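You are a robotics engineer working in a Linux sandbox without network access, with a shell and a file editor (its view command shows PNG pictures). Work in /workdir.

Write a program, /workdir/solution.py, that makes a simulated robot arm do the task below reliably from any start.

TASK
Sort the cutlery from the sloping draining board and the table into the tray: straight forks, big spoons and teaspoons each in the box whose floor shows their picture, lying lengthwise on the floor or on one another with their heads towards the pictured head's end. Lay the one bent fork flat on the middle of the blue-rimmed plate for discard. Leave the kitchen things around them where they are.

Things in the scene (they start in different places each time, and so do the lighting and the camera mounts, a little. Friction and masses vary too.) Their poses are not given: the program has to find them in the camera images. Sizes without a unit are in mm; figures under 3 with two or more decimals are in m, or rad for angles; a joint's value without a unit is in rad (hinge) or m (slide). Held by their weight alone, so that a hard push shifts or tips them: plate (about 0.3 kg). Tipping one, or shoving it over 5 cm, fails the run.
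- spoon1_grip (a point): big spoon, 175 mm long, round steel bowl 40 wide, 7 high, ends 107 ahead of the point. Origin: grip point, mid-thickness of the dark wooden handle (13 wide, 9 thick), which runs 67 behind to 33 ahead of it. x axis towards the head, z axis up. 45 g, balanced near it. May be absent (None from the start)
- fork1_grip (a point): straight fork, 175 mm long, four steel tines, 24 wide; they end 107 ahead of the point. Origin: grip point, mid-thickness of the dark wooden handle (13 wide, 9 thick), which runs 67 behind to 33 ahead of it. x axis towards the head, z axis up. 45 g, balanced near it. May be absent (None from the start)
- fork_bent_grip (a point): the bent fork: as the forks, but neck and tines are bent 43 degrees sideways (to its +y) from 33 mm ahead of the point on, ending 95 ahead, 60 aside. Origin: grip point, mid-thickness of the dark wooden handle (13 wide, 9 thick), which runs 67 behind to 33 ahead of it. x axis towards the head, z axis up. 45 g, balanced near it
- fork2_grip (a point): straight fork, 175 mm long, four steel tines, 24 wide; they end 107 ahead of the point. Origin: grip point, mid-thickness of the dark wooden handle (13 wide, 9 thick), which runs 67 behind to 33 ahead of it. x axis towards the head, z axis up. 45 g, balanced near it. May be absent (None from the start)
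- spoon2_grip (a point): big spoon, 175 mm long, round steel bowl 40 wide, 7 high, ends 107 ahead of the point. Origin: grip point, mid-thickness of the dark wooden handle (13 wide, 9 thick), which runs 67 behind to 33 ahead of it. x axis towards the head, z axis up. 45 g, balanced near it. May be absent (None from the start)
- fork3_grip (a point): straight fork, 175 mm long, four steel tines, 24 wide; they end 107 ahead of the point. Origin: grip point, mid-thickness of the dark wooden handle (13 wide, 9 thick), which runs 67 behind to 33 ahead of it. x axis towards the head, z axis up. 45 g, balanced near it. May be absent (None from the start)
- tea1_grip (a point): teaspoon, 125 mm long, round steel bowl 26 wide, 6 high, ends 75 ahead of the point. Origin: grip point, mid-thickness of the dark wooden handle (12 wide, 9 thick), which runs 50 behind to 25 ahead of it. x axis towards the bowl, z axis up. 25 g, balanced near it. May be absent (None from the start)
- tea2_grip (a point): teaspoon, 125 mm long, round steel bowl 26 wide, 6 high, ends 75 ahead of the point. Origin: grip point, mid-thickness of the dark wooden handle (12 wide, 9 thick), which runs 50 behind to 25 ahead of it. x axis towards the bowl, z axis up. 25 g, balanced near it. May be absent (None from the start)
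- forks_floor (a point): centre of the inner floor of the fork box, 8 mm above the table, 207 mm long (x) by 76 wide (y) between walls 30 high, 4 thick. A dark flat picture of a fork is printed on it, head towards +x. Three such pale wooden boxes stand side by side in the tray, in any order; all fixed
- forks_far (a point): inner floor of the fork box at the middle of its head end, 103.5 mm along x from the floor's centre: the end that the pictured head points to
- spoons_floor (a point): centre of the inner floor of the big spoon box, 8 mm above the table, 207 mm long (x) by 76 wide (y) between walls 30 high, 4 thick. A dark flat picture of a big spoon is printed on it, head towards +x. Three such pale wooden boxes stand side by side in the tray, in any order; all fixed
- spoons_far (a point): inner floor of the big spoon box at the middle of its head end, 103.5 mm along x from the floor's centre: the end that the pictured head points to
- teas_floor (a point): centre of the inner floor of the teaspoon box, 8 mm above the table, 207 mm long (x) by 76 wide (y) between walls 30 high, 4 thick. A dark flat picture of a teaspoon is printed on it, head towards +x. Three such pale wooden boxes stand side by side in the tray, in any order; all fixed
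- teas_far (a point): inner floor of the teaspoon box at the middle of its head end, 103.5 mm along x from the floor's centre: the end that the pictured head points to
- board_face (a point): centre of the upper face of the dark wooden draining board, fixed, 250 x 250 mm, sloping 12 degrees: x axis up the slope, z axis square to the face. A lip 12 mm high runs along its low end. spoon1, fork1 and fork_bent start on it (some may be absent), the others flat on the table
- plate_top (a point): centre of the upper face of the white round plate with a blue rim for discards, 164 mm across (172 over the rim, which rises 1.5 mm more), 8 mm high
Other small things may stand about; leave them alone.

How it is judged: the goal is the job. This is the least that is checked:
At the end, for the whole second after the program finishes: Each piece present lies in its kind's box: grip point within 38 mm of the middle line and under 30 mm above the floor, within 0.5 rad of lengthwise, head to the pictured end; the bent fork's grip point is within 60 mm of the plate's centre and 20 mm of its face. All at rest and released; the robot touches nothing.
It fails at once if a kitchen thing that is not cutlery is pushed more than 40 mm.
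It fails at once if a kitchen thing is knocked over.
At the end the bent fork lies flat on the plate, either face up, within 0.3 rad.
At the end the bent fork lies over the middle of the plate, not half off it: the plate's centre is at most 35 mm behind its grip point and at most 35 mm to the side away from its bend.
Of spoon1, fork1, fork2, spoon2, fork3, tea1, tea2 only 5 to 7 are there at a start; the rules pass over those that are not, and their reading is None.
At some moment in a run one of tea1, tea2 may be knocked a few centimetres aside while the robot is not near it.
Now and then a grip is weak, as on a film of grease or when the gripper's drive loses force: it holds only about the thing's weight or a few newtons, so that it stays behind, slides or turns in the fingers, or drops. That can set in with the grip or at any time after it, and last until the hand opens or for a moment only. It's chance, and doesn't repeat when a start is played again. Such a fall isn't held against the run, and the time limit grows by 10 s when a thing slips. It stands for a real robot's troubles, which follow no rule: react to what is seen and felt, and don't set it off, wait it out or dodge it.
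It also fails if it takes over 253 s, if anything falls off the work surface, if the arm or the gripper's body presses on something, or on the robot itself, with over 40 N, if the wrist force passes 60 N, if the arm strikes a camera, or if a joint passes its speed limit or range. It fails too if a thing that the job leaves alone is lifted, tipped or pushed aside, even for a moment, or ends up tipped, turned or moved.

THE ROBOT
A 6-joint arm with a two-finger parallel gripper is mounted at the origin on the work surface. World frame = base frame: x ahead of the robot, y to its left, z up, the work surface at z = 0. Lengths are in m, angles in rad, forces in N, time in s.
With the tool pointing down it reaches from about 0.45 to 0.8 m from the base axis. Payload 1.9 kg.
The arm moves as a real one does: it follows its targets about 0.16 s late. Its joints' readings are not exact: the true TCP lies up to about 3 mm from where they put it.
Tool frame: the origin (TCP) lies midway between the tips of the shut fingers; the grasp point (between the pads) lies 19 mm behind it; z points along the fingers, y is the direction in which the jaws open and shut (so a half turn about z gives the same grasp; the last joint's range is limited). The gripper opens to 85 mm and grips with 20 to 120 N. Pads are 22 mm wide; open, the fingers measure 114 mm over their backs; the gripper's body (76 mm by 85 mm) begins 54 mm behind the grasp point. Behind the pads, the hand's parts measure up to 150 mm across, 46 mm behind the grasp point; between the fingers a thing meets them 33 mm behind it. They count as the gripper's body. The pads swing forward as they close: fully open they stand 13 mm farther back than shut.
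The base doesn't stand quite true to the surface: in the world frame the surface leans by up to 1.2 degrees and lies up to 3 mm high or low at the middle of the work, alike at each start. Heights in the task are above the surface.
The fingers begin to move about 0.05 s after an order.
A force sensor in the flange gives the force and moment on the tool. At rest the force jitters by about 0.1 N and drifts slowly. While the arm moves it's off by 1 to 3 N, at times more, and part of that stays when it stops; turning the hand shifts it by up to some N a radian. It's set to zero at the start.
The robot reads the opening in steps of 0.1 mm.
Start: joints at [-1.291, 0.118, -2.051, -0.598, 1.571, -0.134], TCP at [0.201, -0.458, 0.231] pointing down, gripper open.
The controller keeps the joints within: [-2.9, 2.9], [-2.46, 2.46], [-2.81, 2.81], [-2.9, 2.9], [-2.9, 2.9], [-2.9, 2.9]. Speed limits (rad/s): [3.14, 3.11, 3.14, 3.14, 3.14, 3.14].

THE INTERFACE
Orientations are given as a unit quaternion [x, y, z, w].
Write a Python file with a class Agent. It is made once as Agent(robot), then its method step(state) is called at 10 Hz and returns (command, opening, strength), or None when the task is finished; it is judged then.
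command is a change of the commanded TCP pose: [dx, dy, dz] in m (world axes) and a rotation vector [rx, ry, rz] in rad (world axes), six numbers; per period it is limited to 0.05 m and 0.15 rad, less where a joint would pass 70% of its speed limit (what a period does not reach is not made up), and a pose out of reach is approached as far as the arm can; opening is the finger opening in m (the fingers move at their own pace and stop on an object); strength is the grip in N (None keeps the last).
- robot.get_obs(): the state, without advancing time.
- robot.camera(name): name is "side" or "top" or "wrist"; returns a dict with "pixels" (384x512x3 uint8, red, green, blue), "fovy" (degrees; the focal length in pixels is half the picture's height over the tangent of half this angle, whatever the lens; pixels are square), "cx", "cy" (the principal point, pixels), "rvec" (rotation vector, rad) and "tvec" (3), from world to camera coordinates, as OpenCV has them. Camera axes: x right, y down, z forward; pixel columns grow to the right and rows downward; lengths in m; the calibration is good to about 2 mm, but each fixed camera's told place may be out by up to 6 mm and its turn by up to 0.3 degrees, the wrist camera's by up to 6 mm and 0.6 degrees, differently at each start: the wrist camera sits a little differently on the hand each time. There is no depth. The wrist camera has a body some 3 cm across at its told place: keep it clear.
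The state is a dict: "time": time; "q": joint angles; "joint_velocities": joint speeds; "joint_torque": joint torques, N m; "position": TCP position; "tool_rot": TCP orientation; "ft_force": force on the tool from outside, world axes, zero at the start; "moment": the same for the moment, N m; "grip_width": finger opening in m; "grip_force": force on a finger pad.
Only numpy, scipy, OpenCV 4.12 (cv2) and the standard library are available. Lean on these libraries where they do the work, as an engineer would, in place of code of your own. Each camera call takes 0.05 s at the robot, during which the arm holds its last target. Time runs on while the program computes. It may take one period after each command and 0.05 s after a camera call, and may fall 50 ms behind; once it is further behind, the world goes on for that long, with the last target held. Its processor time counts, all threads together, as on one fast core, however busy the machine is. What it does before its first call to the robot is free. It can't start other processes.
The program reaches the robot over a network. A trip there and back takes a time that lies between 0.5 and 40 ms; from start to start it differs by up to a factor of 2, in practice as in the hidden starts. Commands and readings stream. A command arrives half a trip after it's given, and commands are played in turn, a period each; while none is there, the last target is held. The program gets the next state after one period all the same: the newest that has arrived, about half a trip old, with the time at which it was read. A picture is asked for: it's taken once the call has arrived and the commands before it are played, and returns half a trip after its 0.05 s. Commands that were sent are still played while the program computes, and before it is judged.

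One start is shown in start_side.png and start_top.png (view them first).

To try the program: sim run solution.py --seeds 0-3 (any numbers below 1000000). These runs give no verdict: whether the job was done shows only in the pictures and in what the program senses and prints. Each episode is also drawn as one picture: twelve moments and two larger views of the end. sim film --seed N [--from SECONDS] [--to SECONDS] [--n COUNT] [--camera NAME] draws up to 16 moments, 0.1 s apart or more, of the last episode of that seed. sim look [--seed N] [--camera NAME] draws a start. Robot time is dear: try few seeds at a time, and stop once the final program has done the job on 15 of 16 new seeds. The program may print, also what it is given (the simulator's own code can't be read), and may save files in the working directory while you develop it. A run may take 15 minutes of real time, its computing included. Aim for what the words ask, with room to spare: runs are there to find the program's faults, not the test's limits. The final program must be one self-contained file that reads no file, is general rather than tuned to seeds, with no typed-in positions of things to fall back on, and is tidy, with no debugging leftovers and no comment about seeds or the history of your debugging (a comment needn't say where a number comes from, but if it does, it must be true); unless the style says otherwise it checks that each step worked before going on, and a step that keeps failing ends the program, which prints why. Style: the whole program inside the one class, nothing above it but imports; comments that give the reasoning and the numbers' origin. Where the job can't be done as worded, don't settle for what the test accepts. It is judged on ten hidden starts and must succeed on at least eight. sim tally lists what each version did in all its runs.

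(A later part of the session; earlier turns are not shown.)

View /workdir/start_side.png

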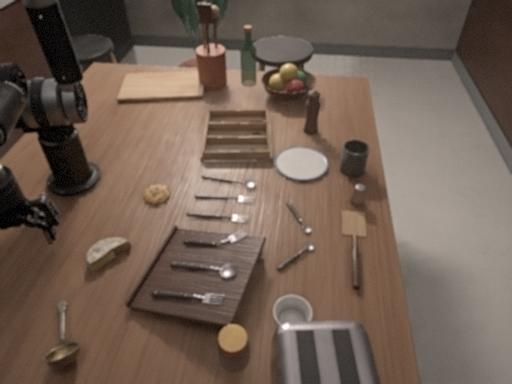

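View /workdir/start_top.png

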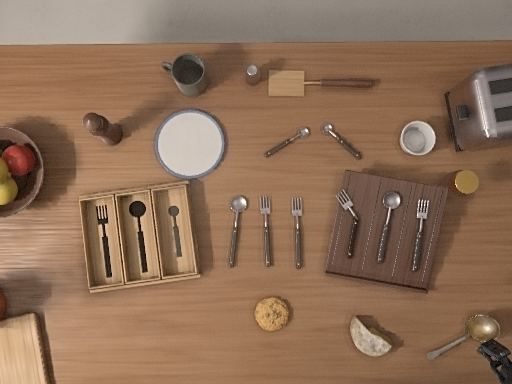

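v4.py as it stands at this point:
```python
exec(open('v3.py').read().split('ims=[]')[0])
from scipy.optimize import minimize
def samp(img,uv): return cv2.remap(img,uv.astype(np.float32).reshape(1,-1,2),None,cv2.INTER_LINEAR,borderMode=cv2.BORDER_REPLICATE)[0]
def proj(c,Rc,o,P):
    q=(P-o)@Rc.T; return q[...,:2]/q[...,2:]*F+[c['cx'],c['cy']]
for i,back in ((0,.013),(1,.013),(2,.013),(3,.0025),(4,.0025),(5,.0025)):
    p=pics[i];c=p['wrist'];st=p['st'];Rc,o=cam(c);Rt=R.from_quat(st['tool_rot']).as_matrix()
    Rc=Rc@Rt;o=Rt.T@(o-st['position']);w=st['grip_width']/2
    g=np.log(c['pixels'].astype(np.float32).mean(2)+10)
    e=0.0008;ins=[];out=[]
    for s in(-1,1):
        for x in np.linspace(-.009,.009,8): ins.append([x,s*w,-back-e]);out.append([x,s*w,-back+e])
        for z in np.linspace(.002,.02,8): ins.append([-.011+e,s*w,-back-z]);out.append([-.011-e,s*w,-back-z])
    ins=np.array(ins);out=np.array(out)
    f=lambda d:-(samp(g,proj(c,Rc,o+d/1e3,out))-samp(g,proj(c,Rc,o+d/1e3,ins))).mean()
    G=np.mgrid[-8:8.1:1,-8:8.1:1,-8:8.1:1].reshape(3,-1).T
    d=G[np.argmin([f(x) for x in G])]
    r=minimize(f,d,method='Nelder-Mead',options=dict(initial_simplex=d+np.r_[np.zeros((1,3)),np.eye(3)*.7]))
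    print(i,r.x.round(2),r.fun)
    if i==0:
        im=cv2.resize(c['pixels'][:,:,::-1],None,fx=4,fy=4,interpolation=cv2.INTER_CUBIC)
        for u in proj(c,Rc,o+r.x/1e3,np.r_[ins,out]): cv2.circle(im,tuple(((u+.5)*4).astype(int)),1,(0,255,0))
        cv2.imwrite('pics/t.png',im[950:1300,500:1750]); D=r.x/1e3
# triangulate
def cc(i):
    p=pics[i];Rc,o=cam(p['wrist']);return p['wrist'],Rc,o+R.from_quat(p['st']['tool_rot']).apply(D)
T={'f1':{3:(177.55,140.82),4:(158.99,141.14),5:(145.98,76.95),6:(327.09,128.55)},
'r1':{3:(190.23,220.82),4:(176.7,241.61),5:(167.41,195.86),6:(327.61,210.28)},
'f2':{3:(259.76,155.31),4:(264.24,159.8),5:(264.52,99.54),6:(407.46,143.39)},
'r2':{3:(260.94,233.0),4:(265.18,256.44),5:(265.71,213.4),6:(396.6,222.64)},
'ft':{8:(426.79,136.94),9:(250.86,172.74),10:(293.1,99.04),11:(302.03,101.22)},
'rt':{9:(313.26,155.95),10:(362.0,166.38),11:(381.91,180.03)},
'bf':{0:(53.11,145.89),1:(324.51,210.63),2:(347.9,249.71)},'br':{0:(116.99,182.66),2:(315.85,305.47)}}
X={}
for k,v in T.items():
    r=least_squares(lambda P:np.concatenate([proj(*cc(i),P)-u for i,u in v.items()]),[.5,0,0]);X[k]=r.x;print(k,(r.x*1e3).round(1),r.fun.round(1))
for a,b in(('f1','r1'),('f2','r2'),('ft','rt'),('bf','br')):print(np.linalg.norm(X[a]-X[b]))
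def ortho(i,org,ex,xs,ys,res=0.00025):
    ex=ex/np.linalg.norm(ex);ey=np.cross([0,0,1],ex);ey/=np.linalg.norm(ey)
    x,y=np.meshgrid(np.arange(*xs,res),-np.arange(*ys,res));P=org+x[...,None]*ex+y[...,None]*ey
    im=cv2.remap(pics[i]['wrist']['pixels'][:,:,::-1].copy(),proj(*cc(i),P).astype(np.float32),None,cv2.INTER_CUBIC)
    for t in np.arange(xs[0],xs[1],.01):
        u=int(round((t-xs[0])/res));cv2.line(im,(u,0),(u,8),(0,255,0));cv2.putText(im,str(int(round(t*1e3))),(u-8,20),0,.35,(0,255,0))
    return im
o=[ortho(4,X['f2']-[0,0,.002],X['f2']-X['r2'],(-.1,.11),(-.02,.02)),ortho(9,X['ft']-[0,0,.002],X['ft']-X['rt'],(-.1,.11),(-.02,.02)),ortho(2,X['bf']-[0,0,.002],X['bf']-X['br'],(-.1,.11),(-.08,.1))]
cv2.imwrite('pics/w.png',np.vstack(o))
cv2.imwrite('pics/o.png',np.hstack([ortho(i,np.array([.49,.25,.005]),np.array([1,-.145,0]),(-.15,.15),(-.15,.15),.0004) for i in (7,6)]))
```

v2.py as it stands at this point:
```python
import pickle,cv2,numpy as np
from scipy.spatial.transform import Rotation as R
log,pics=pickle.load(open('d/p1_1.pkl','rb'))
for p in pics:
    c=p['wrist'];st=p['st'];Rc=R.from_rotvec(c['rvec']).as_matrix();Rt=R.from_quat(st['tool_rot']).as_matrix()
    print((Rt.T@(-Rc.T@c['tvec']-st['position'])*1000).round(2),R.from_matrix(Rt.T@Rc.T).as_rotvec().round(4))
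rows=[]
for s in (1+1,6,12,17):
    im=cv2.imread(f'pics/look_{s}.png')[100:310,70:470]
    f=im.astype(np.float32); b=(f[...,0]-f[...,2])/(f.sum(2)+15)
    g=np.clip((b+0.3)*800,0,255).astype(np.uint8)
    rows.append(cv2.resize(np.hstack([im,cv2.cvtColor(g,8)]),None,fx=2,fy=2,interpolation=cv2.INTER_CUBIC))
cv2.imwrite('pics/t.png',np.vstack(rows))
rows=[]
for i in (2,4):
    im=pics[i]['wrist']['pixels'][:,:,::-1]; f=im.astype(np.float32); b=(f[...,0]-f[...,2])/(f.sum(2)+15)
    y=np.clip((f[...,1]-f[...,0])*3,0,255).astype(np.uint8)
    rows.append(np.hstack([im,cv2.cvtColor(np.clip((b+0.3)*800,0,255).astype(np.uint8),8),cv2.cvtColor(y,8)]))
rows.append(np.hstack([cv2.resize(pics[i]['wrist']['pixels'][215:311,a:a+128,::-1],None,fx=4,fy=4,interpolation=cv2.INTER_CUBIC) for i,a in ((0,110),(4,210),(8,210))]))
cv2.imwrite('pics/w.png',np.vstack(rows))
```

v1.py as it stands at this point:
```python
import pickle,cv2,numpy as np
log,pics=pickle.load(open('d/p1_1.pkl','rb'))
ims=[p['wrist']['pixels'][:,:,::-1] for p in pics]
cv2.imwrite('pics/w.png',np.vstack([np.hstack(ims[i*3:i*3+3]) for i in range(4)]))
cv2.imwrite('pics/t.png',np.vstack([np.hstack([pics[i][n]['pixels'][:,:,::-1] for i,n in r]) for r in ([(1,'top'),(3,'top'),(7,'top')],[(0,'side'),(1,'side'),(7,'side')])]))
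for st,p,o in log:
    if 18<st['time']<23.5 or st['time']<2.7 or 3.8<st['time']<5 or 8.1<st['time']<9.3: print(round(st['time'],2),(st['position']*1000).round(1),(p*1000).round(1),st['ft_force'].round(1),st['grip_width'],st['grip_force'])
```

```bash
cd /workdir; cat > solution.py <<'E'
import itertools
from collections import Counter, deque
from types import SimpleNamespace

import cv2
import numpy as np
from scipy.optimize import minimize
from scipy.spatial.transform import Rotation


class Agent:
    """Sorts the cutlery into the tray and lays the bent fork on the plate.

    The top camera finds everything roughly. What has to be exact is then measured with two
    wrist pictures taken a few centimetres apart, and the last millimetres down are felt.
    The plan is a generator that yields one hand goal per period: [x, y, z, yaw, tilt about
    world x, tilt about world y]. A thing's pose is `pos` and `rot` (its axes as columns).
    Lengths are in m, except in the shape drawings, which are in mm.
    """

    # From the task's description.
    PERIOD = 0.1
    TIME_LIMIT, TIME_PER_SLIP = 253.0, 10.0
    FULL_OPENING, PAD_HALF_WIDTH, FINGER_THICKNESS = 0.085, 0.011, 0.0145
    HANDLE_HALF_WIDTH, HANDLE_HALF_THICKNESS = 0.0065, 0.0045
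    BOX_HALF_LENGTH, BOX_HALF_WIDTH, WALL_HEIGHT, FLOOR_HEIGHT = 0.1035, 0.038, 0.030, 0.008
    BOARD_HALF_SIZE, BOARD_SLOPE, LIP_HEIGHT = 0.125, np.radians(12), 0.012
    PLATE_RADIUS = 0.086
    ENDS = {"fork": (-0.067, 0.107), "spoon": (-0.067, 0.107), "tea": (-0.050, 0.075)}

    # Measured in wrist pictures. Each handle has two brass rivets, 12 mm from its ends; a
    # box's picture is life size and centred on the floor.
    RIVETS = {"big": (-0.055, 0.021), "small": (-0.038, 0.013)}
    KINDS = {"big": ("fork", "spoon", "bent", "bent_flipped"), "small": ("tea",)}
    BOX_PITCH = 0.086
    PAD_THICKNESS = 0.007

    GRIP = 40.0         # N: a hundred times a piece's weight
    CARRY_HEIGHT = 0.09  # clears the board's high edge (about 0.06), yet keeps a fall short
    LOOK_HEIGHT = 0.10  # fingertips above a piece: all of it is in view, at 0.8 mm a pixel
    FEEL_SPEED = 0.005  # a touch is stiff (14 N/mm measured) and the arm stops 0.25 s late
    LANES = (-0.0105, 0.0105, 0.0)  # side by side, leaving the fingers 4 mm to the wall
    TRIES = 4           # failures in a row after which the program gives up
    UP = np.array([0.0, 0.0, 1.0])

    class Setback(Exception):
        """A step went wrong; looking again and retrying may put it right."""

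    class GiveUp(Exception):
        """The job cannot be finished."""

    class View:
        """One picture with its camera model and the colour cues drawn from it."""

        def __init__(self, shot, shift=(0.0, 0.0, 0.0)):
            self.rot = Rotation.from_rotvec(shot["rvec"]).as_matrix()
            self.origin = self.rot.T @ (np.asarray(shift) - np.ravel(shot["tvec"]))
            self.rgb = shot["pixels"].astype(np.float32)
            self.focal = self.rgb.shape[0] / 2 / np.tan(np.radians(shot["fovy"]) / 2)
            self.centre = np.array([shot["cx"], shot["cy"]])
            red, green, blue = cv2.split(cv2.GaussianBlur(self.rgb, (0, 0), 0.8))
            light = (red + green + blue) / 3
            self.cues = {
                "rgb": self.rgb,
                "light": np.log(light + 15),
                "warm": red - blue,                           # high on bare table wood
                "grey": (blue - red) / (blue + red + 10),     # steel 0, wood -0.1 to -0.4
                "pale": (2 * green - red - blue) / (light + 15),  # tray above 0, table below
                "brass": green - blue,
            }
            # Steel is colourless and, unlike handles and printed pictures, not dark.
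            self.cues["steel"] = (np.clip((self.cues["grey"] + 0.12) / 0.06, 0, 1)
                                  * np.clip((light - 55) / 35, 0, 1))

        def project(self, points):
            local = (points - self.origin) @ self.rot.T
            return local[..., :2] / local[..., 2:] * self.focal + self.centre

        def rays(self, pixels):
            rays = np.c_[(pixels - self.centre) / self.focal, np.ones(len(pixels))] @ self.rot
            return rays / np.linalg.norm(rays, axis=1, keepdims=True)

        def sample(self, cue, points):
            """The cue's value at world points of shape (..., N, 3)."""
            image, pixels = self.cues[cue], self.project(points).astype(np.float32)
            values = cv2.remap(image, pixels.reshape(-1, *pixels.shape[-2:]), None,
                               cv2.INTER_LINEAR, borderMode=cv2.BORDER_REPLICATE)
            return values.reshape(points.shape[:-1] + image.shape[2:])

    def __init__(self, robot):
        self.robot = robot
        self.shapes = {kind: self.draw_piece(kind) for kinds in self.KINDS.values()
                       for kind in kinds}
        self.plan = self.state = self.goal = self.home = None
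        self.opening = self.FULL_OPENING
        self.recent = deque(maxlen=5)  # (goal, force) over the last half second
        self.camera_shift = np.zeros(3)
        self.tray = self.plate = self.board = self.held = None
        self.pieces = []               # where each piece was last seen or is thought to be
        self.delivered = Counter()
        self.slips = 0

    def step(self, state):
        self.state = state
        if self.plan is None:
            self.goal = self.home = self.measured_goal()
            self.plan = self.run()
        self.recent.append((self.goal, np.array(state["ft_force"])))
        goal = next(self.plan, None)
        if goal is None:
            return None
        turn = (self.attitude(goal) * self.attitude(self.goal).inv()).as_rotvec()
        command = np.r_[goal[:3] - self.goal[:3], turn]
        self.goal = goal
        return command, self.opening, self.GRIP

    # ------------------------------------------------------------------ the job

    def run(self):
        try:
            wanted = yield from self.survey()
            yield from self.sort(wanted)
        except (self.GiveUp, self.Setback) as reason:
            self.say(f"stopping: {reason}")
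        else:
            self.say(f"done: {dict(self.delivered)}")

    def say(self, text):
        print(f"{self.state['time']:6.1f} s  {text}")

    def survey(self):
        """Finds the fixtures and the pieces; returns how many pieces there are of each kind."""
        top = self.View(self.robot.camera("top"))
        first, hand = self.robot.camera("wrist"), self.robot.get_obs()
        self.tray, self.plate = self.find_tray(top), self.find_plate(top)
        self.board = self.find_board(top)
        self.pieces = self.spot_pieces(top)
        shots = yield from self.stereo(self.tray.pos, self.heading(self.tray.rot), 0.13)
        self.calibrate([first] + shots, hand)
        self.refine_tray(self.wrist_views(shots))
        shots = yield from self.stereo(self.plate.pos - [0.04, 0, 0], 0.0, 0.13)
        self.refine_plate(self.wrist_views(shots))
        wanted = Counter(self.family(piece.kind) for piece in self.pieces)
        self.say(f"boxes from right to left: {self.tray.order}; pieces: {dict(wanted)}")
        return wanted

    def sort(self, wanted):
        """Moves strays until a last inspection finds none."""
        failures = inspections = 0
        while True:
            if not self.strays():
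                yield from self.inspect()
                inspections += 1
                if not self.strays():
                    break
            if failures >= self.TRIES or inspections > self.TRIES:
                raise self.GiveUp("the same step keeps failing")
            if self.state["time"] > self.TIME_LIMIT + self.TIME_PER_SLIP * self.slips:
                raise self.GiveUp("out of time")
            # Nearest the tray first, so that no piece is carried over another loose one.
            stray = min(self.strays(), key=lambda p: np.linalg.norm(p.pos - self.tray.pos))
            try:
                yield from self.transfer(stray)
                failures = 0
            except self.Setback as reason:
                self.say(str(reason))
                failures += 1
                yield from self.recover()
        if wanted - self.delivered:
            raise self.GiveUp(f"not seen in place, nor anywhere else: "
                              f"{dict(wanted - self.delivered)}")

    def transfer(self, stray):
        seen = yield from self.look(stray)
        near = [p for p in seen if not self.in_place(p)
                and np.linalg.norm(p.pos - stray.pos) < 0.12]
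        if not near:
            self.say(f"no loose piece where the {stray.kind} was expected")
            return
        piece = min(near, key=lambda p: np.linalg.norm(p.pos - stray.pos))
        yield from self.pick(piece)
        target = yield from self.place()
        seen = yield from self.look(target)
        if not any(p.kind == piece.kind and self.in_place(p)
                   and np.linalg.norm(p.pos - target.pos) < 0.03 for p in seen):
            raise self.Setback(f"the {piece.kind} is not seen lying where it was put")
        self.delivered[self.family(piece.kind)] += 1
        self.say(f"{piece.kind} put away")

    def inspect(self):
        """Looks into the tray and at the plate, then at the whole table from out of its way."""
        yield from self.look(self.tray)
        yield from self.move(self.home)
        yield from self.settle()
        self.pieces += self.spot_pieces(self.View(self.robot.camera("top")))

    def recover(self):
        """Gets the hand empty and clear of things after a setback."""
        if self.held:
            yield from self.put_back()
        yield from self.rise()

    # ------------------------------------------------------------------ handling

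    def pick(self, piece):
        slide, side, self.opening, clear_above = self.choose_grasp(piece)
        normal = piece.rot[:, 2]
        # Fingertips level with the handle's underside.
        tips = piece.pos + piece.rot @ [slide, side, -self.HANDLE_HALF_THICKNESS]
        yield from self.move(self.hand_goal(tips + (clear_above + 0.025) * normal, piece.rot))
        yield from self.move(self.hand_goal(tips + clear_above * normal, piece.rot))
        # Back off 2 mm from a touch: the pads swing about 1 mm forward as they close.
        yield from self.feel(-normal, clear_above + 0.007, 0.002)
        yield from self.set_fingers(0.0)
        if abs(self.state["grip_width"] - 2 * self.HANDLE_HALF_WIDTH) > 0.005:
            width = self.state["grip_width"]
            yield from self.set_fingers(width + 0.012)
            raise self.Setback(f"missed the {piece.kind}'s handle: grip {width * 1e3:.1f} mm")
        self.pieces.remove(piece)
        self.held = SimpleNamespace(kind=piece.kind, slide=slide, pitch=0.0, origin=piece)
        yield from self.move(self.shifted(0.03 * normal))
        yield from self.rise()
        yield from self.check_hold()

    def place(self):
        """Lays the held piece down where it belongs; returns the pose it should have there."""
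        target, pile = self.destination(self.held.kind)

        def over_target(height):
            rot = target.rot @ self.frame(0.0, -self.held.pitch)
            tips = target.pos + target.rot @ [self.held.slide, 0, -self.HANDLE_HALF_THICKNESS]
            return self.hand_goal(tips + height * self.UP, rot)

        yield from self.move(over_target(self.CARRY_HEIGHT - target.pos[2]))
        yield from self.check_hold()
        # 8 mm covers the error of the height as seen; a tilted pad reaches lower.
        gap = pile + 0.008 + self.PAD_HALF_WIDTH * abs(np.sin(self.held.pitch))
        yield from self.move(over_target(gap))
        if not (yield from self.feel(-self.UP, gap + 0.010, 0.001)):
            raise self.Setback(f"felt nothing under the {self.held.kind}")
        yield from self.release()
        yield from self.rise()
        return target

    def release(self):
        self.held = None
        yield from self.set_fingers(self.state["grip_width"] + 0.006)

    def put_back(self):
        """Sets a badly held piece down where it was picked up, to be grasped afresh."""
        held, origin = self.held, self.held.origin
        hanging = 0.11  # the most that a piece can stick out below the fingertips
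        try:
            yield from self.move(self.shifted((hanging + 0.06 - self.goal[2]) * self.UP))
            yield from self.move(self.hand_goal(origin.pos + (hanging + 0.02) * self.UP,
                                                origin.rot))
            yield from self.feel(-self.UP, hanging + 0.015, 0.001, 1.6 * self.FEEL_SPEED)
        except self.Setback as reason:
            self.say(str(reason))
        if self.held:
            yield from self.release()
            self.pieces.append(self.thing(held.kind, origin.pos, origin.rot))

    def check_hold(self):
        """Finds how the piece sits in the fingers now, by fitting its head in a wrist picture."""
        yield from self.settle()
        view, = self.wrist_views([self.robot.camera("wrist")])
        score, slide, pitch = self.fit_held(view, self.state["position"],
                                            Rotation.from_quat(self.state["tool_rot"]))
        if score < 0.25:
            raise self.Setback(f"the {self.held.kind} has turned in the fingers")
        self.held.slide = slide
        self.held.pitch = pitch if abs(pitch) > 0.1 else 0.0  # less is within the fit's noise

    def choose_grasp(self, piece):
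        """The grasp with the most room for the fingers, near the balance point if possible.

        Returns its offsets along and across the handle, the opening, and the height above
        the handle's underside from which the hand must feel its way.
        """
        local = (self.obstacles(piece) - piece.pos) @ piece.rot
        local = local[(local[:, 2] > -0.002) & (np.abs(local[:, :2]).max(axis=1) < 0.1)]
        # Low things only meet the thin pad, taller ones the finger behind it too.
        finger = np.where(local[:, 2] > 0.007, self.FINGER_THICKNESS, self.PAD_THICKNESS)
        rear, front = self.RIVETS["small" if piece.kind == "tea" else "big"]
        best = None
        for slide, opening, side in itertools.product(
                np.r_[0, np.arange(rear + 0.01, front, 0.008)], (0.034, 0.027, 0.021),
                (0.0, -0.003, 0.003, -0.006, 0.006)):
            room = np.maximum(np.abs(local[:, 0] - slide) - self.PAD_HALF_WIDTH,
                              np.abs(local[:, 1] - side) - opening / 2 - finger)
            play = opening / 2 - abs(side) - self.HANDLE_HALF_WIDTH
            merit = min(room.min(initial=play), 0.008) - 0.08 * abs(slide)
            if best is None or merit > best[0]:
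                top = local[room < 0.004, 2].max(initial=self.HANDLE_HALF_THICKNESS - 0.003)
                best = merit, slide, side, opening, top + self.HANDLE_HALF_THICKNESS + 0.004
        return best[1:]

    def obstacles(self, piece):
        """Points along the tops of everything that a finger could land on."""
        walls = self.rectangle(self.BOX_HALF_LENGTH, self.BOX_HALF_WIDTH).edge
        points = [self.posed(walls + self.WALL_HEIGHT * self.UP, self.box(kind), self.tray.rot)
                  for kind in self.tray.order]
        points.append(self.plate.pos + self.circle(self.PLATE_RADIUS).edge)
        if self.board.sloped:
            rim = self.rectangle(self.BOARD_HALF_SIZE, self.BOARD_HALF_SIZE).edge
            rim[rim[:, 0] < 0.001 - self.BOARD_HALF_SIZE, 2] = self.LIP_HEIGHT
            points.append(self.posed(rim, self.board.pos, self.board.rot))
        points += [self.posed(self.shapes[p.kind].edge + self.HANDLE_HALF_THICKNESS * self.UP,
                              p.pos, p.rot) for p in self.pieces if p is not piece]
        return np.vstack(points)

    # ------------------------------------------------------------------ where things belong

    @staticmethod
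    def family(kind):
        return "bent" if kind == "bent_flipped" else kind

    def box(self, kind):
        """The centre of the floor of that kind's box."""
        return self.tray.pos + self.tray.rot[:, 1] * self.BOX_PITCH * (
            self.tray.order.index(kind) - 1)

    @staticmethod
    def bent_middle(kind):
        """A point between the bent fork's handle and the line joining its two ends."""
        return np.array([0.014, 0.020 if kind == "bent" else -0.020, 0.0])

    def destination(self, kind):
        """The pose to give a piece, and the height of what may lie there already."""
        lift = self.HANDLE_HALF_THICKNESS * self.UP
        if self.family(kind) == "bent":
            # Pointing away from the base keeps the hand on the near side of the plate.
            rot = self.frame(np.arctan2(self.plate.pos[1], self.plate.pos[0]))
            return self.thing(kind, self.plate.pos - rot @ self.bent_middle(kind) + lift, rot), 0
        box, rot = self.box(kind), self.tray.rot
        there = np.reshape([(p.pos - box) @ rot for p in self.pieces], (-1, 3))
        there = there[(np.abs(there[:, 0]) < self.BOX_HALF_LENGTH)
                      & (np.abs(there[:, 1]) < self.BOX_HALF_WIDTH)]
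        lane = max(self.LANES, key=lambda y: np.abs(there[:, 1] - y).min(initial=1.0))
        pile = max(there[:, 2].max(initial=-lift[2]) + lift[2],
                   2 * lift[2] * min(self.delivered[kind], 2))
        return self.thing(kind, box + rot @ [-np.mean(self.ENDS[kind]), lane, 0] + lift, rot), pile

    def in_place(self, piece):
        """Whether a piece lies as asked, by limits well inside the task's."""
        if not piece.measured or abs(piece.rot[2, 0]) > 0.22:
            return False
        if self.family(piece.kind) == "bent":
            off = piece.pos + piece.rot @ self.bent_middle(piece.kind) - self.plate.pos
            return np.linalg.norm(off[:2]) < 0.02 and off[2] < 0.014
        ends = piece.pos + np.outer(self.ENDS[piece.kind], piece.rot[:, 0])
        ends = (ends - self.box(piece.kind)) @ self.tray.rot
        return (np.all(np.abs(ends[:, :2]) < [self.BOX_HALF_LENGTH + 0.005, self.BOX_HALF_WIDTH])
                and piece.pos[2] - self.tray.pos[2] < 0.025
                and piece.rot[:, 0] @ self.tray.rot[:, 0] > np.cos(0.4))

    def strays(self):
        return [piece for piece in self.pieces if not self.in_place(piece)]

    # ------------------------------------------------------------------ motion

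    @staticmethod
    def attitude(goal):
        return (Rotation.from_rotvec([goal[4], goal[5], 0.0])
                * Rotation.from_euler("ZX", [goal[3], np.pi]))

    def measured_goal(self):
        axes = Rotation.from_quat(self.state["tool_rot"]).as_matrix()
        return self.hand_goal(self.state["position"], axes * [1, -1, -1])

    def hand_goal(self, tips, rot):
        """The goal with the fingers along rot's -z and the camera on its +x side."""
        tilt = Rotation.align_vectors([rot[:, 2]], [self.UP])[0]
        yaw = self.heading(tilt.inv().as_matrix() @ rot)
        # The last joint is the first joint less the yaw, and ends at 2.9. The first joint
        # trails the hand's bearing by about 0.13. If the limit leaves the jaws a little
        # askew, closing them turns the piece into line.
        middle = np.arctan2(tips[1], tips[0]) - 0.13
        yaw = middle + np.clip((yaw - middle + np.pi) % (2 * np.pi) - np.pi, -2.7, 2.7)
        return np.r_[tips, yaw, tilt.as_rotvec()[:2]]

    def shifted(self, offset):
        return self.goal + np.r_[offset, 0, 0, 0]

    def command(self, goal):
        """One period, watching for a lost piece and for a collision."""
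        yield goal
        if self.held and self.state["grip_width"] < self.HANDLE_HALF_WIDTH:
            kind, self.held = self.held.kind, None
            self.slips += 1
            below = [*self.state["position"][:2], self.FLOOR_HEIGHT]
            self.pieces.append(self.thing(kind, below, self.frame(self.goal[3])))
            raise self.Setback(f"the {kind} slipped out of the fingers")
        # The force reading drifts by several N as the hand turns, so only a jump counts.
        (earlier, before), (_, now) = self.recent[0], self.recent[-1]
        if np.linalg.norm(now - before) > 25:
            for _ in range(self.recent.maxlen):
                yield self.goal + np.clip(earlier - self.goal, -0.025, 0.025)
            raise self.Setback("bumped into something")

    def move(self, goal):
        """Eases to a goal along an arc round the base, which keeps the path within reach."""
        start, end = (np.r_[np.hypot(g[0], g[1]), np.arctan2(g[1], g[0]), g[2:]]
                      for g in (self.goal, goal))
        distance = np.linalg.norm(goal[:3] - self.goal[:3])
        angle = np.linalg.norm(goal[3:] - self.goal[3:])
        speed, spin, acceleration = (0.30, 1.1, 1.0) if self.held else (0.42, 1.3, 1.6)
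        # A smoothstep's peak speed is 1.5 d/T and its peak acceleration 6 d/T^2.
        time = max(1.5 * distance / speed, 1.5 * angle / spin,
                   np.sqrt(6 * distance / acceleration))
        for u in np.linspace(0, 1, int(np.ceil(time / self.PERIOD)) + 1)[1:]:
            radius, bearing, *rest = start + (end - start) * u * u * (3 - 2 * u)
            yield from self.command(np.r_[radius * np.cos(bearing), radius * np.sin(bearing), rest])

    def rise(self):
        yield from self.move(self.shifted(max(self.CARRY_HEIGHT - self.goal[2], 0) * self.UP))

    def settle(self):
        for waited in range(12):
            if waited >= 3 and np.abs(self.state["joint_velocities"]).max() < 0.02:
                break
            yield from self.command(self.goal)
        # Motion that the controller refused is not made up: go on from where the arm is.
        if np.linalg.norm(self.state["position"] - self.goal[:3]) > 0.008:
            self.goal = self.measured_goal()
            raise self.Setback("the arm did not reach its goal")

    def feel(self, direction, depth, back_off, speed=FEEL_SPEED):
        """Creeps until something pushes back, then backs off; returns whether it touched."""
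        yield from self.settle()
        rest, creep = self.state["ft_force"] @ direction, speed * self.PERIOD
        steps = int(depth / creep)
        for step in range(steps + 3):  # the arm arrives three periods after its goal
            yield from self.command(self.shifted(direction * creep * (step < steps)))
            if rest - self.state["ft_force"] @ direction > 2.5:  # five times the noise
                beyond = (self.goal[:3] - self.state["position"]) @ direction
                yield self.shifted(-direction * (beyond + back_off))
                yield self.goal
                return True
        return False

    def set_fingers(self, opening):
        self.opening = opening
        for waited in range(15):
            width = self.state["grip_width"]
            yield self.goal
            if waited >= 2 and abs(self.state["grip_width"] - width) < 0.0003:
                break

    # ------------------------------------------------------------------ shapes and fitting

    @staticmethod
    def thing(kind, pos, rot, measured=False):
        """A piece; `measured` tells a wrist measurement from a rough guess."""
        return SimpleNamespace(kind=kind, pos=np.array(pos), rot=rot, measured=measured)

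    @staticmethod
    def frame(yaw, pitch=0.0):
        """Axes turned by yaw, with x raised by pitch; either may be an array."""
        angles = np.stack(np.broadcast_arrays(yaw, -pitch), axis=-1)
        return Rotation.from_euler("ZY", angles).as_matrix()

    @staticmethod
    def heading(rot):
        return np.arctan2(rot[1, 0], rot[0, 0])

    @staticmethod
    def posed(points, pos, rot):
        return np.asarray(pos)[..., None, :] + points @ np.swapaxes(rot, -1, -2)

    @staticmethod
    def grid(*axes):
        return np.array(list(itertools.product(*axes)))

    @staticmethod
    def circle(radius):
        angles = np.linspace(0, 2 * np.pi, 120, endpoint=False)
        normal = np.c_[np.cos(angles), np.sin(angles), 0 * angles]
        return SimpleNamespace(edge=radius * normal, normal=normal)

    @staticmethod
    def rectangle(half_x, half_y):
        along = np.linspace(-1, 1, 40)[:, None]
        normal = np.array([[1, 0, 0], [0, 1, 0], [-1, 0, 0], [0, -1, 0]], float)
        edge = np.vstack([n + along * np.cross([0, 0, 1], n) for n in normal])
        return SimpleNamespace(edge=edge * [half_x, half_y, 0], normal=np.repeat(normal, 40, 0))

    def draw_piece(self, kind):
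        """A piece's outline with outward normals, its head's part of it, and points on steel."""
        scale, half = 2, 120  # pixels a mm; mm from the grip point to the drawing's border
        outline, steel = np.zeros((2, 2 * half * scale, 2 * half * scale), np.uint8)
        bend = self.frame(np.radians({"bent": 43, "bent_flipped": -43}.get(kind, 0)))[:2, :2]
        tail, joint, width = (-50, 25, 6) if kind == "tea" else (-67, 33, 6.5)

        def bar(x0, x1, y0, y1):
            return np.array([[x0, y0], [x1, y0], [x1, y1], [x0, y1]], float)

        def paint(image, polygon, on_head=True):
            if on_head:
                polygon = (polygon - [joint, 0]) @ bend.T + [joint, 0]
            cv2.fillPoly(image, [np.round((polygon + half) * scale).astype(np.int32)], 1)

        if kind in ("spoon", "tea"):
            radius, tip = (20, 107) if kind == "spoon" else (13, 75)
            paint(steel, self.circle(radius).edge[:, :2] + [tip - radius, 0])
            paint(steel, bar(joint, tip - radius, -2.5, 2.5))
        else:
            # Neck, palm and tines as measured in wrist pictures. Bent, the head is 8 mm
            # longer, which puts its end where the task says.
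            more = 0 if kind == "fork" else 4
            paint(steel, bar(joint, 64 + more, -2.5, 2.5))
            paint(steel, bar(64 + more, 77 + more, -12, 12))
            for y in (-10.3, -3.4, 3.4, 10.3):
                paint(steel, bar(77 + more, 107 + 2 * more, y - 1.7, y + 1.7))
        outline[:] = cv2.morphologyEx(steel, cv2.MORPH_CLOSE, np.ones((11, 11), np.uint8))
        paint(outline, bar(tail, joint, -width, width), on_head=False)
        contour = max(cv2.findContours(outline, cv2.RETR_EXTERNAL, cv2.CHAIN_APPROX_NONE)[0],
                      key=len)[::4 * scale, 0]
        slope_y, slope_x = np.gradient(cv2.GaussianBlur(outline.astype(np.float32), (0, 0), 2))
        normal = -np.dstack([slope_x, slope_y, 0 * slope_x])[contour[:, 1], contour[:, 0]]
        normal /= np.linalg.norm(normal, axis=1, keepdims=True)
        inner = np.argwhere(cv2.erode(steel, np.ones((5, 5), np.uint8)))[:, ::-1]
        edge, inner = (np.c_[p / scale - half, np.zeros(len(p))] / 1000
                       for p in (contour, inner[np.linspace(0, len(inner) - 1, 41).astype(int)]))
        head = edge[:, 0] > (joint + 3) / 1000
        return SimpleNamespace(
            edge=edge, normal=normal, steel=inner,
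            head=SimpleNamespace(edge=edge[head], normal=normal[head]),
            handle=SimpleNamespace(edge=edge[~head], normal=normal[~head]))

    def rise_across(self, view, cue, shape, pos, rot, gap):
        """How much a cue rises from `gap` inside an outline to `gap` outside, at each point."""
        inside, outside = (view.sample(cue, self.posed(shape.edge + g * shape.normal, pos, rot))
                           for g in (-gap, gap))
        return outside - inside

    @staticmethod
    def polish(score, start, steps):
        """The nearest maximum of score(parameters), searched in units of `steps`."""
        simplex = np.vstack([np.zeros(len(steps)), np.eye(len(steps))])
        best = minimize(lambda u: -score(start + u * steps), simplex[0], method="Nelder-Mead",
                        options={"initial_simplex": simplex, "xatol": 0.03, "fatol": np.inf})
        return start + best.x * steps, -best.fun

    def head_score(self, view, kind, pos, rot):
        """0 to 1: steel within the head's outline, and a change of colour across it."""
        shape = self.shapes[kind]
        step = self.rise_across(view, "rgb", shape.head, pos, rot, 0.0017)
        step = np.abs(step[..., 1]) + 1.5 * np.abs(step[..., 0] - step[..., 2])
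        steel = view.sample("steel", self.posed(shape.steel, pos, rot))
        return steel.mean(axis=-1) * np.minimum(step / 60, 1).mean(axis=-1)

    # ------------------------------------------------------------------ top camera

    def plan_view(self, view, cue, height, cell):
        """A cue as seen straight from above over the arm's reach, and each cell's position."""
        x, y = np.meshgrid(np.arange(0.2, 0.92, cell), np.arange(-0.66, 0.66, cell))
        cells = np.dstack([x, y, np.full_like(x, height)])
        return view.sample(cue, cells), cells

    def match(self, image, cells, outline, yaws):
        """Position and yaw at which a filled outline correlates best with a plan view."""
        cell = cells[0, 1, 0] - cells[0, 0, 0]
        half = int((np.linalg.norm(outline, axis=1).max() + 0.015) / cell)
        image = cv2.copyMakeBorder(image, *[half] * 4, cv2.BORDER_CONSTANT,
                                   value=float(np.median(image)))
        best = (-1, None, None)
        for yaw in yaws:
            template = np.zeros((2 * half + 1, 2 * half + 1), np.float32)
            corners = (outline @ self.frame(yaw).T)[:, :2] / cell + half
            cv2.fillPoly(template, [np.round(corners).astype(np.int32)], 1.0)
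            _, score, _, (column, row) = cv2.minMaxLoc(
                cv2.matchTemplate(image, template, cv2.TM_CCOEFF_NORMED))
            if score > best[0]:
                best = score, cells[row, column], yaw
        return best

    def find_plate(self, view):
        """The plate is the largest colourless disc."""
        grey, cells = self.plan_view(view, "grey", self.FLOOR_HEIGHT, 0.003)
        score, pos, _ = self.match(np.clip(grey, -0.2, 0), cells,
                                   self.circle(self.PLATE_RADIUS).edge, [0.0])
        if score < 0.6:
            raise self.GiveUp("the plate is not in sight")
        return self.thing("plate", pos, np.eye(3))

    def find_board(self, view):
        """The board is a dark, dull square. Which way it slopes is learnt from what lies on it."""
        middle = self.BOARD_HALF_SIZE * np.sin(self.BOARD_SLOPE) + 0.01
        warm, cells = self.plan_view(view, "warm", middle, 0.006)
        light, _ = self.plan_view(view, "light", middle, 0.006)
        dull = np.clip(1 - warm / np.median(warm), 0, 0.6) * (light < np.median(light))
        outline = self.rectangle(self.BOARD_HALF_SIZE, self.BOARD_HALF_SIZE).edge
        score, pos, yaw = self.match(dull, cells, outline, np.radians(np.arange(0, 90, 3)))
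        if score < 0.5:
            raise self.GiveUp("the draining board is not in sight")
        return SimpleNamespace(pos=pos, rot=self.frame(yaw), sloped=False)

    def find_tray(self, view):
        """The tray is a pale rectangle; its pictures tell its head end and the boxes' order."""
        pale, cells = self.plan_view(view, "pale", self.WALL_HEIGHT, 0.006)
        outline = self.rectangle(self.BOX_HALF_LENGTH + 0.008, 1.5 * self.BOX_PITCH).edge
        _, pos, yaw = self.match(np.clip(pale - np.median(pale), 0, 0.15), cells, outline,
                                 np.radians(np.arange(0, 180, 4)))
        near = np.arange(-0.016, 0.017, 0.004)
        yaws = yaw + np.radians([-4, 0, 4, 176, 180, 184])
        poses = self.grid(pos[0] + near, pos[1] + near, [self.FLOOR_HEIGHT], yaws)
        pose, order, score = self.best_pictures([view], poses, 0.004)
        if score < 0.2:
            raise self.GiveUp("the tray's pictures are not in sight")
        return SimpleNamespace(pos=pose[:3], rot=self.frame(pose[3]), order=order)

    def picture_score(self, views, kind, slot, poses, gap):
        """How much darker than the floor that kind's picture is, for tray poses x, y, z, yaw."""
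        rot = self.frame(poses[..., 3])
        pos = poses[..., :3] + rot @ [-np.mean(self.ENDS[kind]), (slot - 1) * self.BOX_PITCH, 0]
        return np.mean([self.rise_across(view, "light", self.shapes[kind], pos, rot, gap)
                        .mean(axis=-1) for view in views], axis=0)

    def best_pictures(self, views, poses, gap):
        scores = {(slot, kind): self.picture_score(views, kind, slot, poses, gap)
                  for slot in range(3) for kind in self.ENDS}
        totals = {order: np.mean([scores[key] for key in enumerate(order)], axis=0)
                  for order in itertools.permutations(self.ENDS)}
        order = max(totals, key=lambda o: totals[o].max())
        return poses[totals[order].argmax()], order, totals[order].max()

    def spot_pieces(self, view):
        """Rough poses of the pieces outside the tray and the plate: steel with a handle on."""
        cell = 0.0025
        grey, cells = self.plan_view(view, "grey", self.HANDLE_HALF_THICKNESS, cell)
        light, _ = self.plan_view(view, "light", self.HANDLE_HALF_THICKNESS, cell)
        # Heads are greyer than their ground and, at most 40 mm wide, vanish in this opening.
        small = cv2.morphologyEx(cv2.GaussianBlur(grey, (0, 0), 1.0), cv2.MORPH_TOPHAT,
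                                 np.ones((21, 21), np.uint8))
        small = cv2.GaussianBlur(small * (light > np.log(75)), (0, 0), 3.0)
        peaks = cells[(small == cv2.dilate(small, np.ones((9, 9), np.uint8))) & (small > 0.05)]
        found = []
        for peak in peaks:
            in_tray = np.all(np.abs((peak - self.tray.pos) @ self.tray.rot)[:2]
                             < [self.BOX_HALF_LENGTH, 1.5 * self.BOX_PITCH])
            on_plate = np.linalg.norm(peak - self.plate.pos) < self.PLATE_RADIUS + 0.004
            if not (in_tray or on_plate or np.hypot(*peak[:2]) > 0.82):
                found.append(self.fit_from_above(view, peak))
        pieces = []
        for score, piece in sorted(found, key=lambda f: -f[0]):
            if score > 1 and all(np.linalg.norm(piece.pos - p.pos) > 0.025 for p in pieces):
                pieces.append(piece)
        return pieces

    def fit_from_above(self, view, head):
        """The best kind and pose for a piece with its head at a point, and a score (1 is weak)."""
        if self.over_board(head):
            ray = head - view.origin
            head = view.origin + ray * (self.board.pos[2] - view.origin[2]) / ray[2]

        def score(kind, poses, gap):
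            shape, rot = self.shapes[kind], self.frame(poses[..., 2])
            centre = np.concatenate([poses[..., :2], 0 * poses[..., :1] + head[2]], axis=-1)
            pos = centre - rot @ np.median(shape.steel, axis=0)
            steel = -self.rise_across(view, "grey", shape.head, pos, rot, gap).mean(axis=-1)
            wood = self.rise_across(view, "warm", shape.handle, pos, rot, gap).mean(axis=-1)
            dark = self.rise_across(view, "light", shape.handle, pos, rot, gap).mean(axis=-1)
            handle = np.maximum(wood / 10 + dark / 0.15, 0)
            return np.sqrt(np.maximum(steel / 0.04, 0) * handle), pos, rot

        near = (-0.005, 0.0, 0.005)
        poses = self.grid(head[0] + near, head[1] + near, np.radians(np.arange(0, 360, 5)))
        fits = []
        for kind in self.shapes:
            rough = poses[score(kind, poses, 0.005)[0].argmax()]
            pose, value = self.polish(lambda p: score(kind, p, 0.003)[0], rough,
                                      [0.003, 0.003, 0.04])
            fits.append((value, self.thing(kind, *score(kind, pose, 0.003)[1:])))
        return max(fits, key=lambda fit: fit[0])

    def over_board(self, point):
        return np.abs((point - self.board.pos) @ self.board.rot)[:2].max() < self.BOARD_HALF_SIZE

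    # ------------------------------------------------------------------ wrist camera

    def wrist_views(self, shots):
        return [self.View(shot, self.camera_shift) for shot in shots]

    def stereo(self, pos, yaw, height):
        """Two wrist pictures of a place, 50 mm apart.

        The step between them is slanted, so that the rivets of pieces lying side by side
        do not share a line of sight and get mixed up.
        """
        rot = self.frame(yaw)
        stops = [self.hand_goal(pos + rot @ [-0.01 + 0.01 * s, 0.023 * s, height], rot)
                 for s in (-1, 1)]
        shots = []
        self.opening = self.FULL_OPENING
        for stop in sorted(stops, key=lambda g: np.linalg.norm(g[:3] - self.goal[:3])):
            yield from self.move(stop)
            yield from self.settle()
            shots.append(self.robot.camera("wrist"))
        return shots

    def calibrate(self, shots, hand):
        """Corrects the wrist camera's told place from where it sees the open pads.

        `hand` is the state at the first shot. Averaging the shots blurs the ground but
        not the fingers.
        """
        view = self.View(dict(shots[0], pixels=np.mean([s["pixels"] for s in shots], axis=0)))
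        view.cues["wood"] = view.cues["warm"] + view.rgb[..., 0]  # low even on a gleaming pad
        edge, normal = [], []
        for y in np.array([-0.5, 0.5]) * hand["grip_width"]:
            # Each pad's end, 13 mm behind the TCP when open, and its edge far from the camera.
            edge += [[x, y, -0.013] for x in np.linspace(-0.009, 0.010, 10)]
            edge += [[-self.PAD_HALF_WIDTH, y, z] for z in np.linspace(-0.015, -0.033, 10)]
            normal += [[0, 0, 1]] * 10 + [[-1, 0, 0]] * 10
            # The corner across the pad's thickness fixes the position along the view.
            edge += [[self.PAD_HALF_WIDTH, y + np.sign(y) * t, -0.013]
                     for t in np.linspace(0.001, 0.005, 4)]
            normal += [[0, 0, 1]] * 4
        pads = SimpleNamespace(edge=np.array(edge), normal=np.array(normal, float))
        rot = Rotation.from_quat(hand["tool_rot"]).as_matrix()

        def score(shift):
            pos = hand["position"] - shift @ view.rot
            return self.rise_across(view, "wood", pads, pos, rot, 0.001).mean(axis=-1)

        shifts = self.grid(*[np.arange(-0.009, 0.0091, 0.001)] * 3)
        self.camera_shift, contrast = self.polish(score, shifts[score(shifts).argmax()],
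                                                  [0.001] * 3)
        if contrast < 20:
            raise self.GiveUp("the wrist camera does not see the fingers")

    def refine_tray(self, views):
        near = np.arange(-0.018, 0.019, 0.004)
        (x, y, z), yaw = self.tray.pos, self.heading(self.tray.rot)
        poses = self.grid(x + near, y + near, [z], yaw + np.radians([-2, 2]))
        pose, order, _ = self.best_pictures(views, poses, 0.004)
        for gap in (0.003, 0.0012):
            pose, score = self.polish(
                lambda p: np.mean([self.picture_score(views, kind, slot, p, gap)
                                   for slot, kind in enumerate(order)]),
                pose, [gap, gap, 2 * gap, 8 * gap])
        if score < 0.3:
            raise self.GiveUp("the tray's pictures are not where the top camera put them")
        self.tray = SimpleNamespace(pos=pose[:3], rot=self.frame(pose[3]), order=order)

    def refine_plate(self, views):
        rim, pos = self.circle(self.PLATE_RADIUS), self.plate.pos
        for gap in (0.012, 0.004, 0.0015):
            pos, score = self.polish(
                lambda p: np.mean([self.rise_across(view, "warm", rim, p, np.eye(3), gap)
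                                   for view in views]), pos, [gap / 2] * 3)
        if score < 15:
            raise self.GiveUp("the plate is not where the top camera put it")
        self.plate.pos = pos - 0.0015 * self.UP  # the face lies 1.5 mm below the rim

    def look(self, site):
        """Measures the pieces around a site and brings the list of pieces up to date."""
        yaw = self.heading(site.rot)
        shots = yield from self.stereo(site.pos, yaw, self.LOOK_HEIGHT)
        seen = self.measure_pieces(self.wrist_views(shots))

        def outdated(old):
            reach = 0.012 if old.measured else 0.03
            return (old is site or np.linalg.norm((old.pos - site.pos)[:2]) < 0.05
                    or any(np.linalg.norm((old.pos - new.pos)[:2]) < reach for new in seen))

        self.pieces = [old for old in self.pieces if not outdated(old)] + seen
        return seen

    @staticmethod
    def find_rivets(view):
        """Pixel positions of small yellow spots, strongest first."""
        brass = view.cues["brass"]
        spot = cv2.GaussianBlur(brass, (0, 0), 1.3) - cv2.GaussianBlur(brass, (0, 0), 3.0)
        peaks = (spot == cv2.dilate(spot, np.ones((7, 7), np.uint8))) & (spot > 3)
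        peaks = sorted(np.argwhere(peaks[3:-3, 3:-3]) + 3, key=lambda p: -spot[tuple(p)])[:60]
        pixels = []
        for row, column in peaks:
            patch = spot[row - 3:row + 4, column - 3:column + 4]
            mass = cv2.moments(np.maximum(patch - 0.4 * spot[row, column], 0))
            pixels.append([column - 3 + mass["m10"] / mass["m00"],
                           row - 3 + mass["m01"] / mass["m00"]])
        return np.reshape(pixels, (-1, 2))

    def triangulate_rivets(self, views):
        """Points near the table where a rivet's rays from both views meet, with their spots."""
        (a, b), base = (v.rays(self.find_rivets(v)) for v in views), views[1].origin - views[0].origin
        cos = a @ b.T
        on_a, on_b, sin2 = (a @ base)[:, None], (b @ base)[None], np.maximum(1 - cos ** 2, 1e-9)
        near_a = views[0].origin + ((on_a - cos * on_b) / sin2)[..., None] * a[:, None]
        near_b = views[1].origin + ((cos * on_a - on_b) / sin2)[..., None] * b[None]
        points = (near_a + near_b) / 2
        good = ((np.linalg.norm(near_a - near_b, axis=-1) < 0.002)
                & (points[..., 2] > -0.02) & (points[..., 2] < 0.09))
        return [(points[i, j], {(0, i), (1, j)}) for i, j in np.argwhere(good)]

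    def measure_pieces(self, views):
        """Pieces as pairs of rivets with a handle between them and a head beyond."""
        fits = []
        nudges = self.grid((-0.002, 0, 0.002), (-0.0015, 0, 0.0015), (-0.003, 0, 0.003))
        for (rear, spots), (front, more) in itertools.permutations(
                self.triangulate_rivets(views), 2):
            length = np.linalg.norm(front - rear)
            for size, (rear_x, front_x) in self.RIVETS.items():
                if abs(length - (front_x - rear_x)) > 0.004 or abs((front - rear)[2]) > 0.7 * length:
                    continue
                between = rear + np.linspace(0.12, 0.88, 12)[:, None] * (front - rear)
                if max(np.median(view.sample("warm", between)) for view in views) > 25:
                    continue
                rot = self.lying_frame((front - rear) / length, (front + rear) / 2)
                pos = (front + rear) / 2 - rot @ [(front_x + rear_x) / 2, 0,
                                                  self.HANDLE_HALF_THICKNESS]
                for kind in self.KINDS[size]:
                    score = np.mean([self.head_score(view, kind, pos + nudges @ rot.T, rot).max()
                                     for view in views])
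                    fits.append((score, spots | more, self.thing(kind, pos, rot, True)))
        pieces, used = [], set()
        for score, spots, piece in sorted(fits, key=lambda fit: -fit[0]):
            if score > 0.25 and not spots & used:
                used |= spots
                pieces.append(piece)
                self.learn_slope(piece)
        return pieces

    def lying_frame(self, axis, pos):
        """Axes of a piece along `axis` that lies flat on whatever is under `pos`."""
        up = self.board.rot[:, 2] if self.over_board(pos) else self.UP
        side = np.cross(up, axis)
        side /= np.linalg.norm(side)
        return np.c_[axis, side, np.cross(axis, side)]

    def learn_slope(self, piece):
        """The first piece seen to rise along the board gives the board's uphill side and height."""
        if self.board.sloped or not self.over_board(piece.pos) or abs(piece.rot[2, 0]) < 0.15:
            return
        uphill = piece.rot[:, 0] * np.sign(piece.rot[2, 0])
        yaws = self.heading(self.board.rot) + np.pi / 2 * np.arange(4)
        rot = max(self.frame(yaws, self.BOARD_SLOPE), key=lambda r: r[:, 0] @ uphill)
        above = (piece.pos - self.board.pos) @ rot[:, 2] - self.HANDLE_HALF_THICKNESS
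        self.board = SimpleNamespace(pos=self.board.pos + above / rot[2, 2] * self.UP, rot=rot,
                                     sloped=True)
        piece.rot = self.lying_frame(piece.rot[:, 0], piece.pos)

    def fit_held(self, view, tips, attitude):
        """Score, slide and pitch of the held piece; the pads leave it no other way to move."""
        axes = attitude.as_matrix() * [1, -1, -1]

        def score(poses):
            slide, pitch, side = np.moveaxis(poses, -1, 0)
            rot = axes @ self.frame(0.0, pitch)
            pos = (tips + 0.004 * axes[:, 2] - slide[..., None] * rot[..., 0]
                   + side[..., None] * axes[:, 1])
            return self.head_score(view, self.held.kind, pos, rot)

        poses = self.grid(self.held.slide + np.arange(-0.02, 0.021, 0.002),
                          np.arange(-0.5, 0.51, 0.05), (-0.001, 0.001))
        (slide, pitch, _), value = self.polish(score, poses[score(poses).argmax()],
                                               [0.001, 0.03, 0.001])
        return value, slide, pitch
E
cat > t_top.py <<'E'
import pickle,cv2,numpy as np,time,sys
from solution import Agent
d=pickle.load(open('d/p0_0.pkl','rb'))
ims=[]
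for s in [0]+list(range(2,19)):
    shot=dict(d['top'])
    if s: shot['pixels']=cv2.imread(f'pics/look_{s}.png')[:,:,::-1].copy()
    a=Agent(None); t=time.process_time(); v=a.View(shot)
    m=a.match; sc=[]
    def mm(*k): r=m(*k); sc.append(round(r[0],2)); return r
    a.match=mm
    ff=a.fit_from_above; fs=[]
    def f2(*k): r=ff(*k); fs.append((round(float(r[0]),1),r[1].kind)); return r
    a.fit_from_above=f2
    bp=a.best_pictures
    def b2(*k): r=bp(*k); sc.append(round(float(r[2]),2)); return r
    a.best_pictures=b2
    a.tray=a.find_tray(v);a.plate=a.find_plate(v);a.board=a.find_board(v);P=a.spot_pieces(v)
    print(s,round(time.process_time()-t,2),sc,a.tray.order,sorted(fs)[::-1])
    im=shot['pixels'][:,:,::-1].copy()
    def dr(e,p,r,c):
        for u in v.project(a.posed(e,p,r)): cv2.circle(im,tuple(np.round(u).astype(int)),0,c)
    for p in P: dr(a.shapes[p.kind].edge,p.pos,p.rot,(0,255,0))
    for k in a.tray.order: dr(a.shapes[k].edge-[np.mean(a.ENDS[k]),0,0],a.box(k),a.tray.rot,(0,0,255))
    dr(a.circle(.086).edge,a.plate.pos,np.eye(3),(0,0,255));dr(a.rectangle(.125,.125).edge,a.board.pos,a.board.rot,(255,255,0))
    ims.append(im[40:330])
cv2.imwrite('pics/t.png',np.vstack([np.hstack(ims[i*3:i*3+3]) for i in range(6)]))
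E
python3 t_top.py
```

View /workdir/pics/t.png

```text
0 2.9 [0.58, 0.77, 0.95, 0.88] ('tea', 'fork', 'spoon') [(3.5, 'tea'), (3.4, 'tea'), (3.3, 'fork'), (3.3, 'fork'), (3.2, 'fork'), (3.2, 'fork'), (3.1, 'fork'), (2.7, 'spoon'), (2.6, 'bent'), (2.4, 'fork'), (2.1, 'fork'), (2.0, 'tea'), (2.0, 'tea'), (1.9, 'tea'), (1.8, 'tea'), (1.7, 'tea'), (1.7, 'tea'), (1.7, 'fork'), (1.7, 'fork'), (1.6, 'tea'), (1.5, 'tea'), (1.5, 'tea'), (1.5, 'bent_flipped'), (1.4, 'tea'), (1.2, 'tea'), (1.1, 'spoon'), (1.1, 'spoon'), (1.0, 'spoon'), (0.9, 'spoon'), (0.8, 'tea')]
2 2.5 [0.84, 0.77, 0.94, 0.89] ('spoon', 'fork', 'tea') [(3.6, 'tea'), (3.6, 'spoon'), (3.4, 'fork'), (3.3, 'tea'), (3.3, 'fork'), (2.3, 'fork'), (2.2, 'tea'), (2.2, 'tea'), (2.1, 'tea'), (2.0, 'tea'), (2.0, 'fork'), (1.9, 'spoon'), (1.9, 'fork'), (1.8, 'bent'), (1.7, 'tea'), (1.6, 'bent'), (1.5, 'bent'), (1.4, 'tea'), (1.4, 'bent_flipped'), (1.3, 'tea'), (1.2, 'spoon'), (1.1, 'fork'), (1.0, 'tea'), (0.9, 'tea'), (0.8, 'tea'), (0.8, 'spoon'), (0.7, 'spoon')]
3 2.11 [0.88, 0.8, 0.94, 0.83] ('fork', 'spoon', 'tea') [(3.1, 'tea'), (3.1, 'spoon'), (2.9, 'tea'), (2.7, 'fork'), (2.5, 'spoon'), (2.4, 'fork'), (2.4, 'bent'), (2.2, 'fork'), (1.8, 'tea'), (1.8, 'tea'), (1.7, 'tea'), (1.7, 'fork'), (1.6, 'tea'), (1.6, 'tea'), (1.4, 'tea'), (1.3, 'fork'), (1.2, 'tea'), (1.2, 'fork'), (1.1, 'tea'), (1.0, 'tea'), (1.0, 'bent_flipped'), (0.9, 'tea')]
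4 1.44 [0.77, 0.74, 0.92, 0.91] ('tea', 'spoon', 'fork') [(3.3, 'spoon'), (3.1, 'tea'), (3.0, 'tea'), (2.9, 'fork'), (2.5, 'bent'), (2.0, 'tea'), (2.0, 'tea'), (1.9, 'tea'), (1.9, 'fork'), (1.6, 'tea'), (1.5, 'bent'), (1.4, 'bent'), (1.3, 'tea'), (1.1, 'tea'), (0.8, 'tea')]
5 1.44 [0.86, 0.88, 0.96, 0.9] ('fork', 'tea', 'spoon') [(3.1, 'fork'), (3.0, 'fork'), (2.9, 'tea'), (2.4, 'tea'), (2.4, 'tea'), (2.1, 'bent'), (2.1, 'bent'), (2.0, 'spoon'), (2.0, 'fork'), (1.7, 'tea'), (1.7, 'tea'), (1.7, 'tea'), (1.4, 'bent'), (0.9, 'bent_flipped')]
6 2.78 [0.79, 0.69, 0.96, 0.88] ('spoon', 'fork', 'tea') [(3.0, 'spoon'), (2.9, 'tea'), (2.8, 'fork'), (2.7, 'fork'), (2.7, 'fork'), (2.5, 'fork'), (2.2, 'spoon'), (2.2, 'bent'), (2.0, 'fork'), (1.9, 'tea'), (1.9, 'tea'), (1.8, 'tea'), (1.8, 'tea'), (1.7, 'tea'), (1.7, 'tea'), (1.7, 'tea'), (1.7, 'tea'), (1.7, 'fork'), (1.7, 'bent'), (1.6, 'tea'), (1.6, 'bent'), (1.5, 'tea'), (1.1, 'tea'), (1.1, 'tea'), (1.1, 'tea'), (1.1, 'bent'), (0.8, 'bent_flipped'), (0.7, 'bent_flipped'), (0.6, 'bent_flipped'), (0.6, 'bent_flipped')]
7 2.09 [0.81, 0.79, 0.96, 0.82] ('fork', 'spoon', 'tea') [(3.1, 'spoon'), (3.1, 'spoon'), (2.9, 'tea'), (2.9, 'fork'), (2.7, 'fork'), (2.4, 'bent'), (2.3, 'fork'), (2.0, 'tea'), (2.0, 'tea'), (2.0, 'tea'), (1.8, 'tea'), (1.8, 'tea'), (1.7, 'tea'), (1.7, 'tea'), (1.4, 'tea'), (1.4, 'tea'), (1.3, 'tea'), (1.3, 'tea'), (1.2, 'tea'), (1.1, 'tea'), (0.8, 'tea'), (0.8, 'bent')]
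8 2.11 [0.79, 0.84, 0.96, 0.85] ('fork', 'spoon', 'tea') [(3.3, 'tea'), (3.2, 'tea'), (3.2, 'spoon'), (3.2, 'spoon'), (3.1, 'fork'), (3.0, 'fork'), (2.6, 'spoon'), (2.6, 'fork'), (2.4, 'bent'), (2.1, 'tea'), (1.9, 'tea'), (1.9, 'tea'), (1.9, 'tea'), (1.8, 'tea'), (1.8, 'tea'), (1.8, 'tea'), (1.7, 'tea'), (1.5, 'tea'), (1.5, 'tea'), (1.1, 'tea'), (1.0, 'tea'), (0.9, 'tea'), (0.8, 'spoon')]
Traceback (most recent call last):
  File "/workdir/t_top.py", line 18, in <module>
    a.tray=a.find_tray(v);a.plate=a.find_plate(v);a.board=a.find_board(v);P=a.spot_pieces(v)
           ~~~~~~~~~~~^^^
  File "/workdir/solution.py", line 611, in find_tray
    raise self.GiveUp("the tray's pictures are not in sight")
solution.Agent.GiveUp: the tray's pictures are not in sight
```

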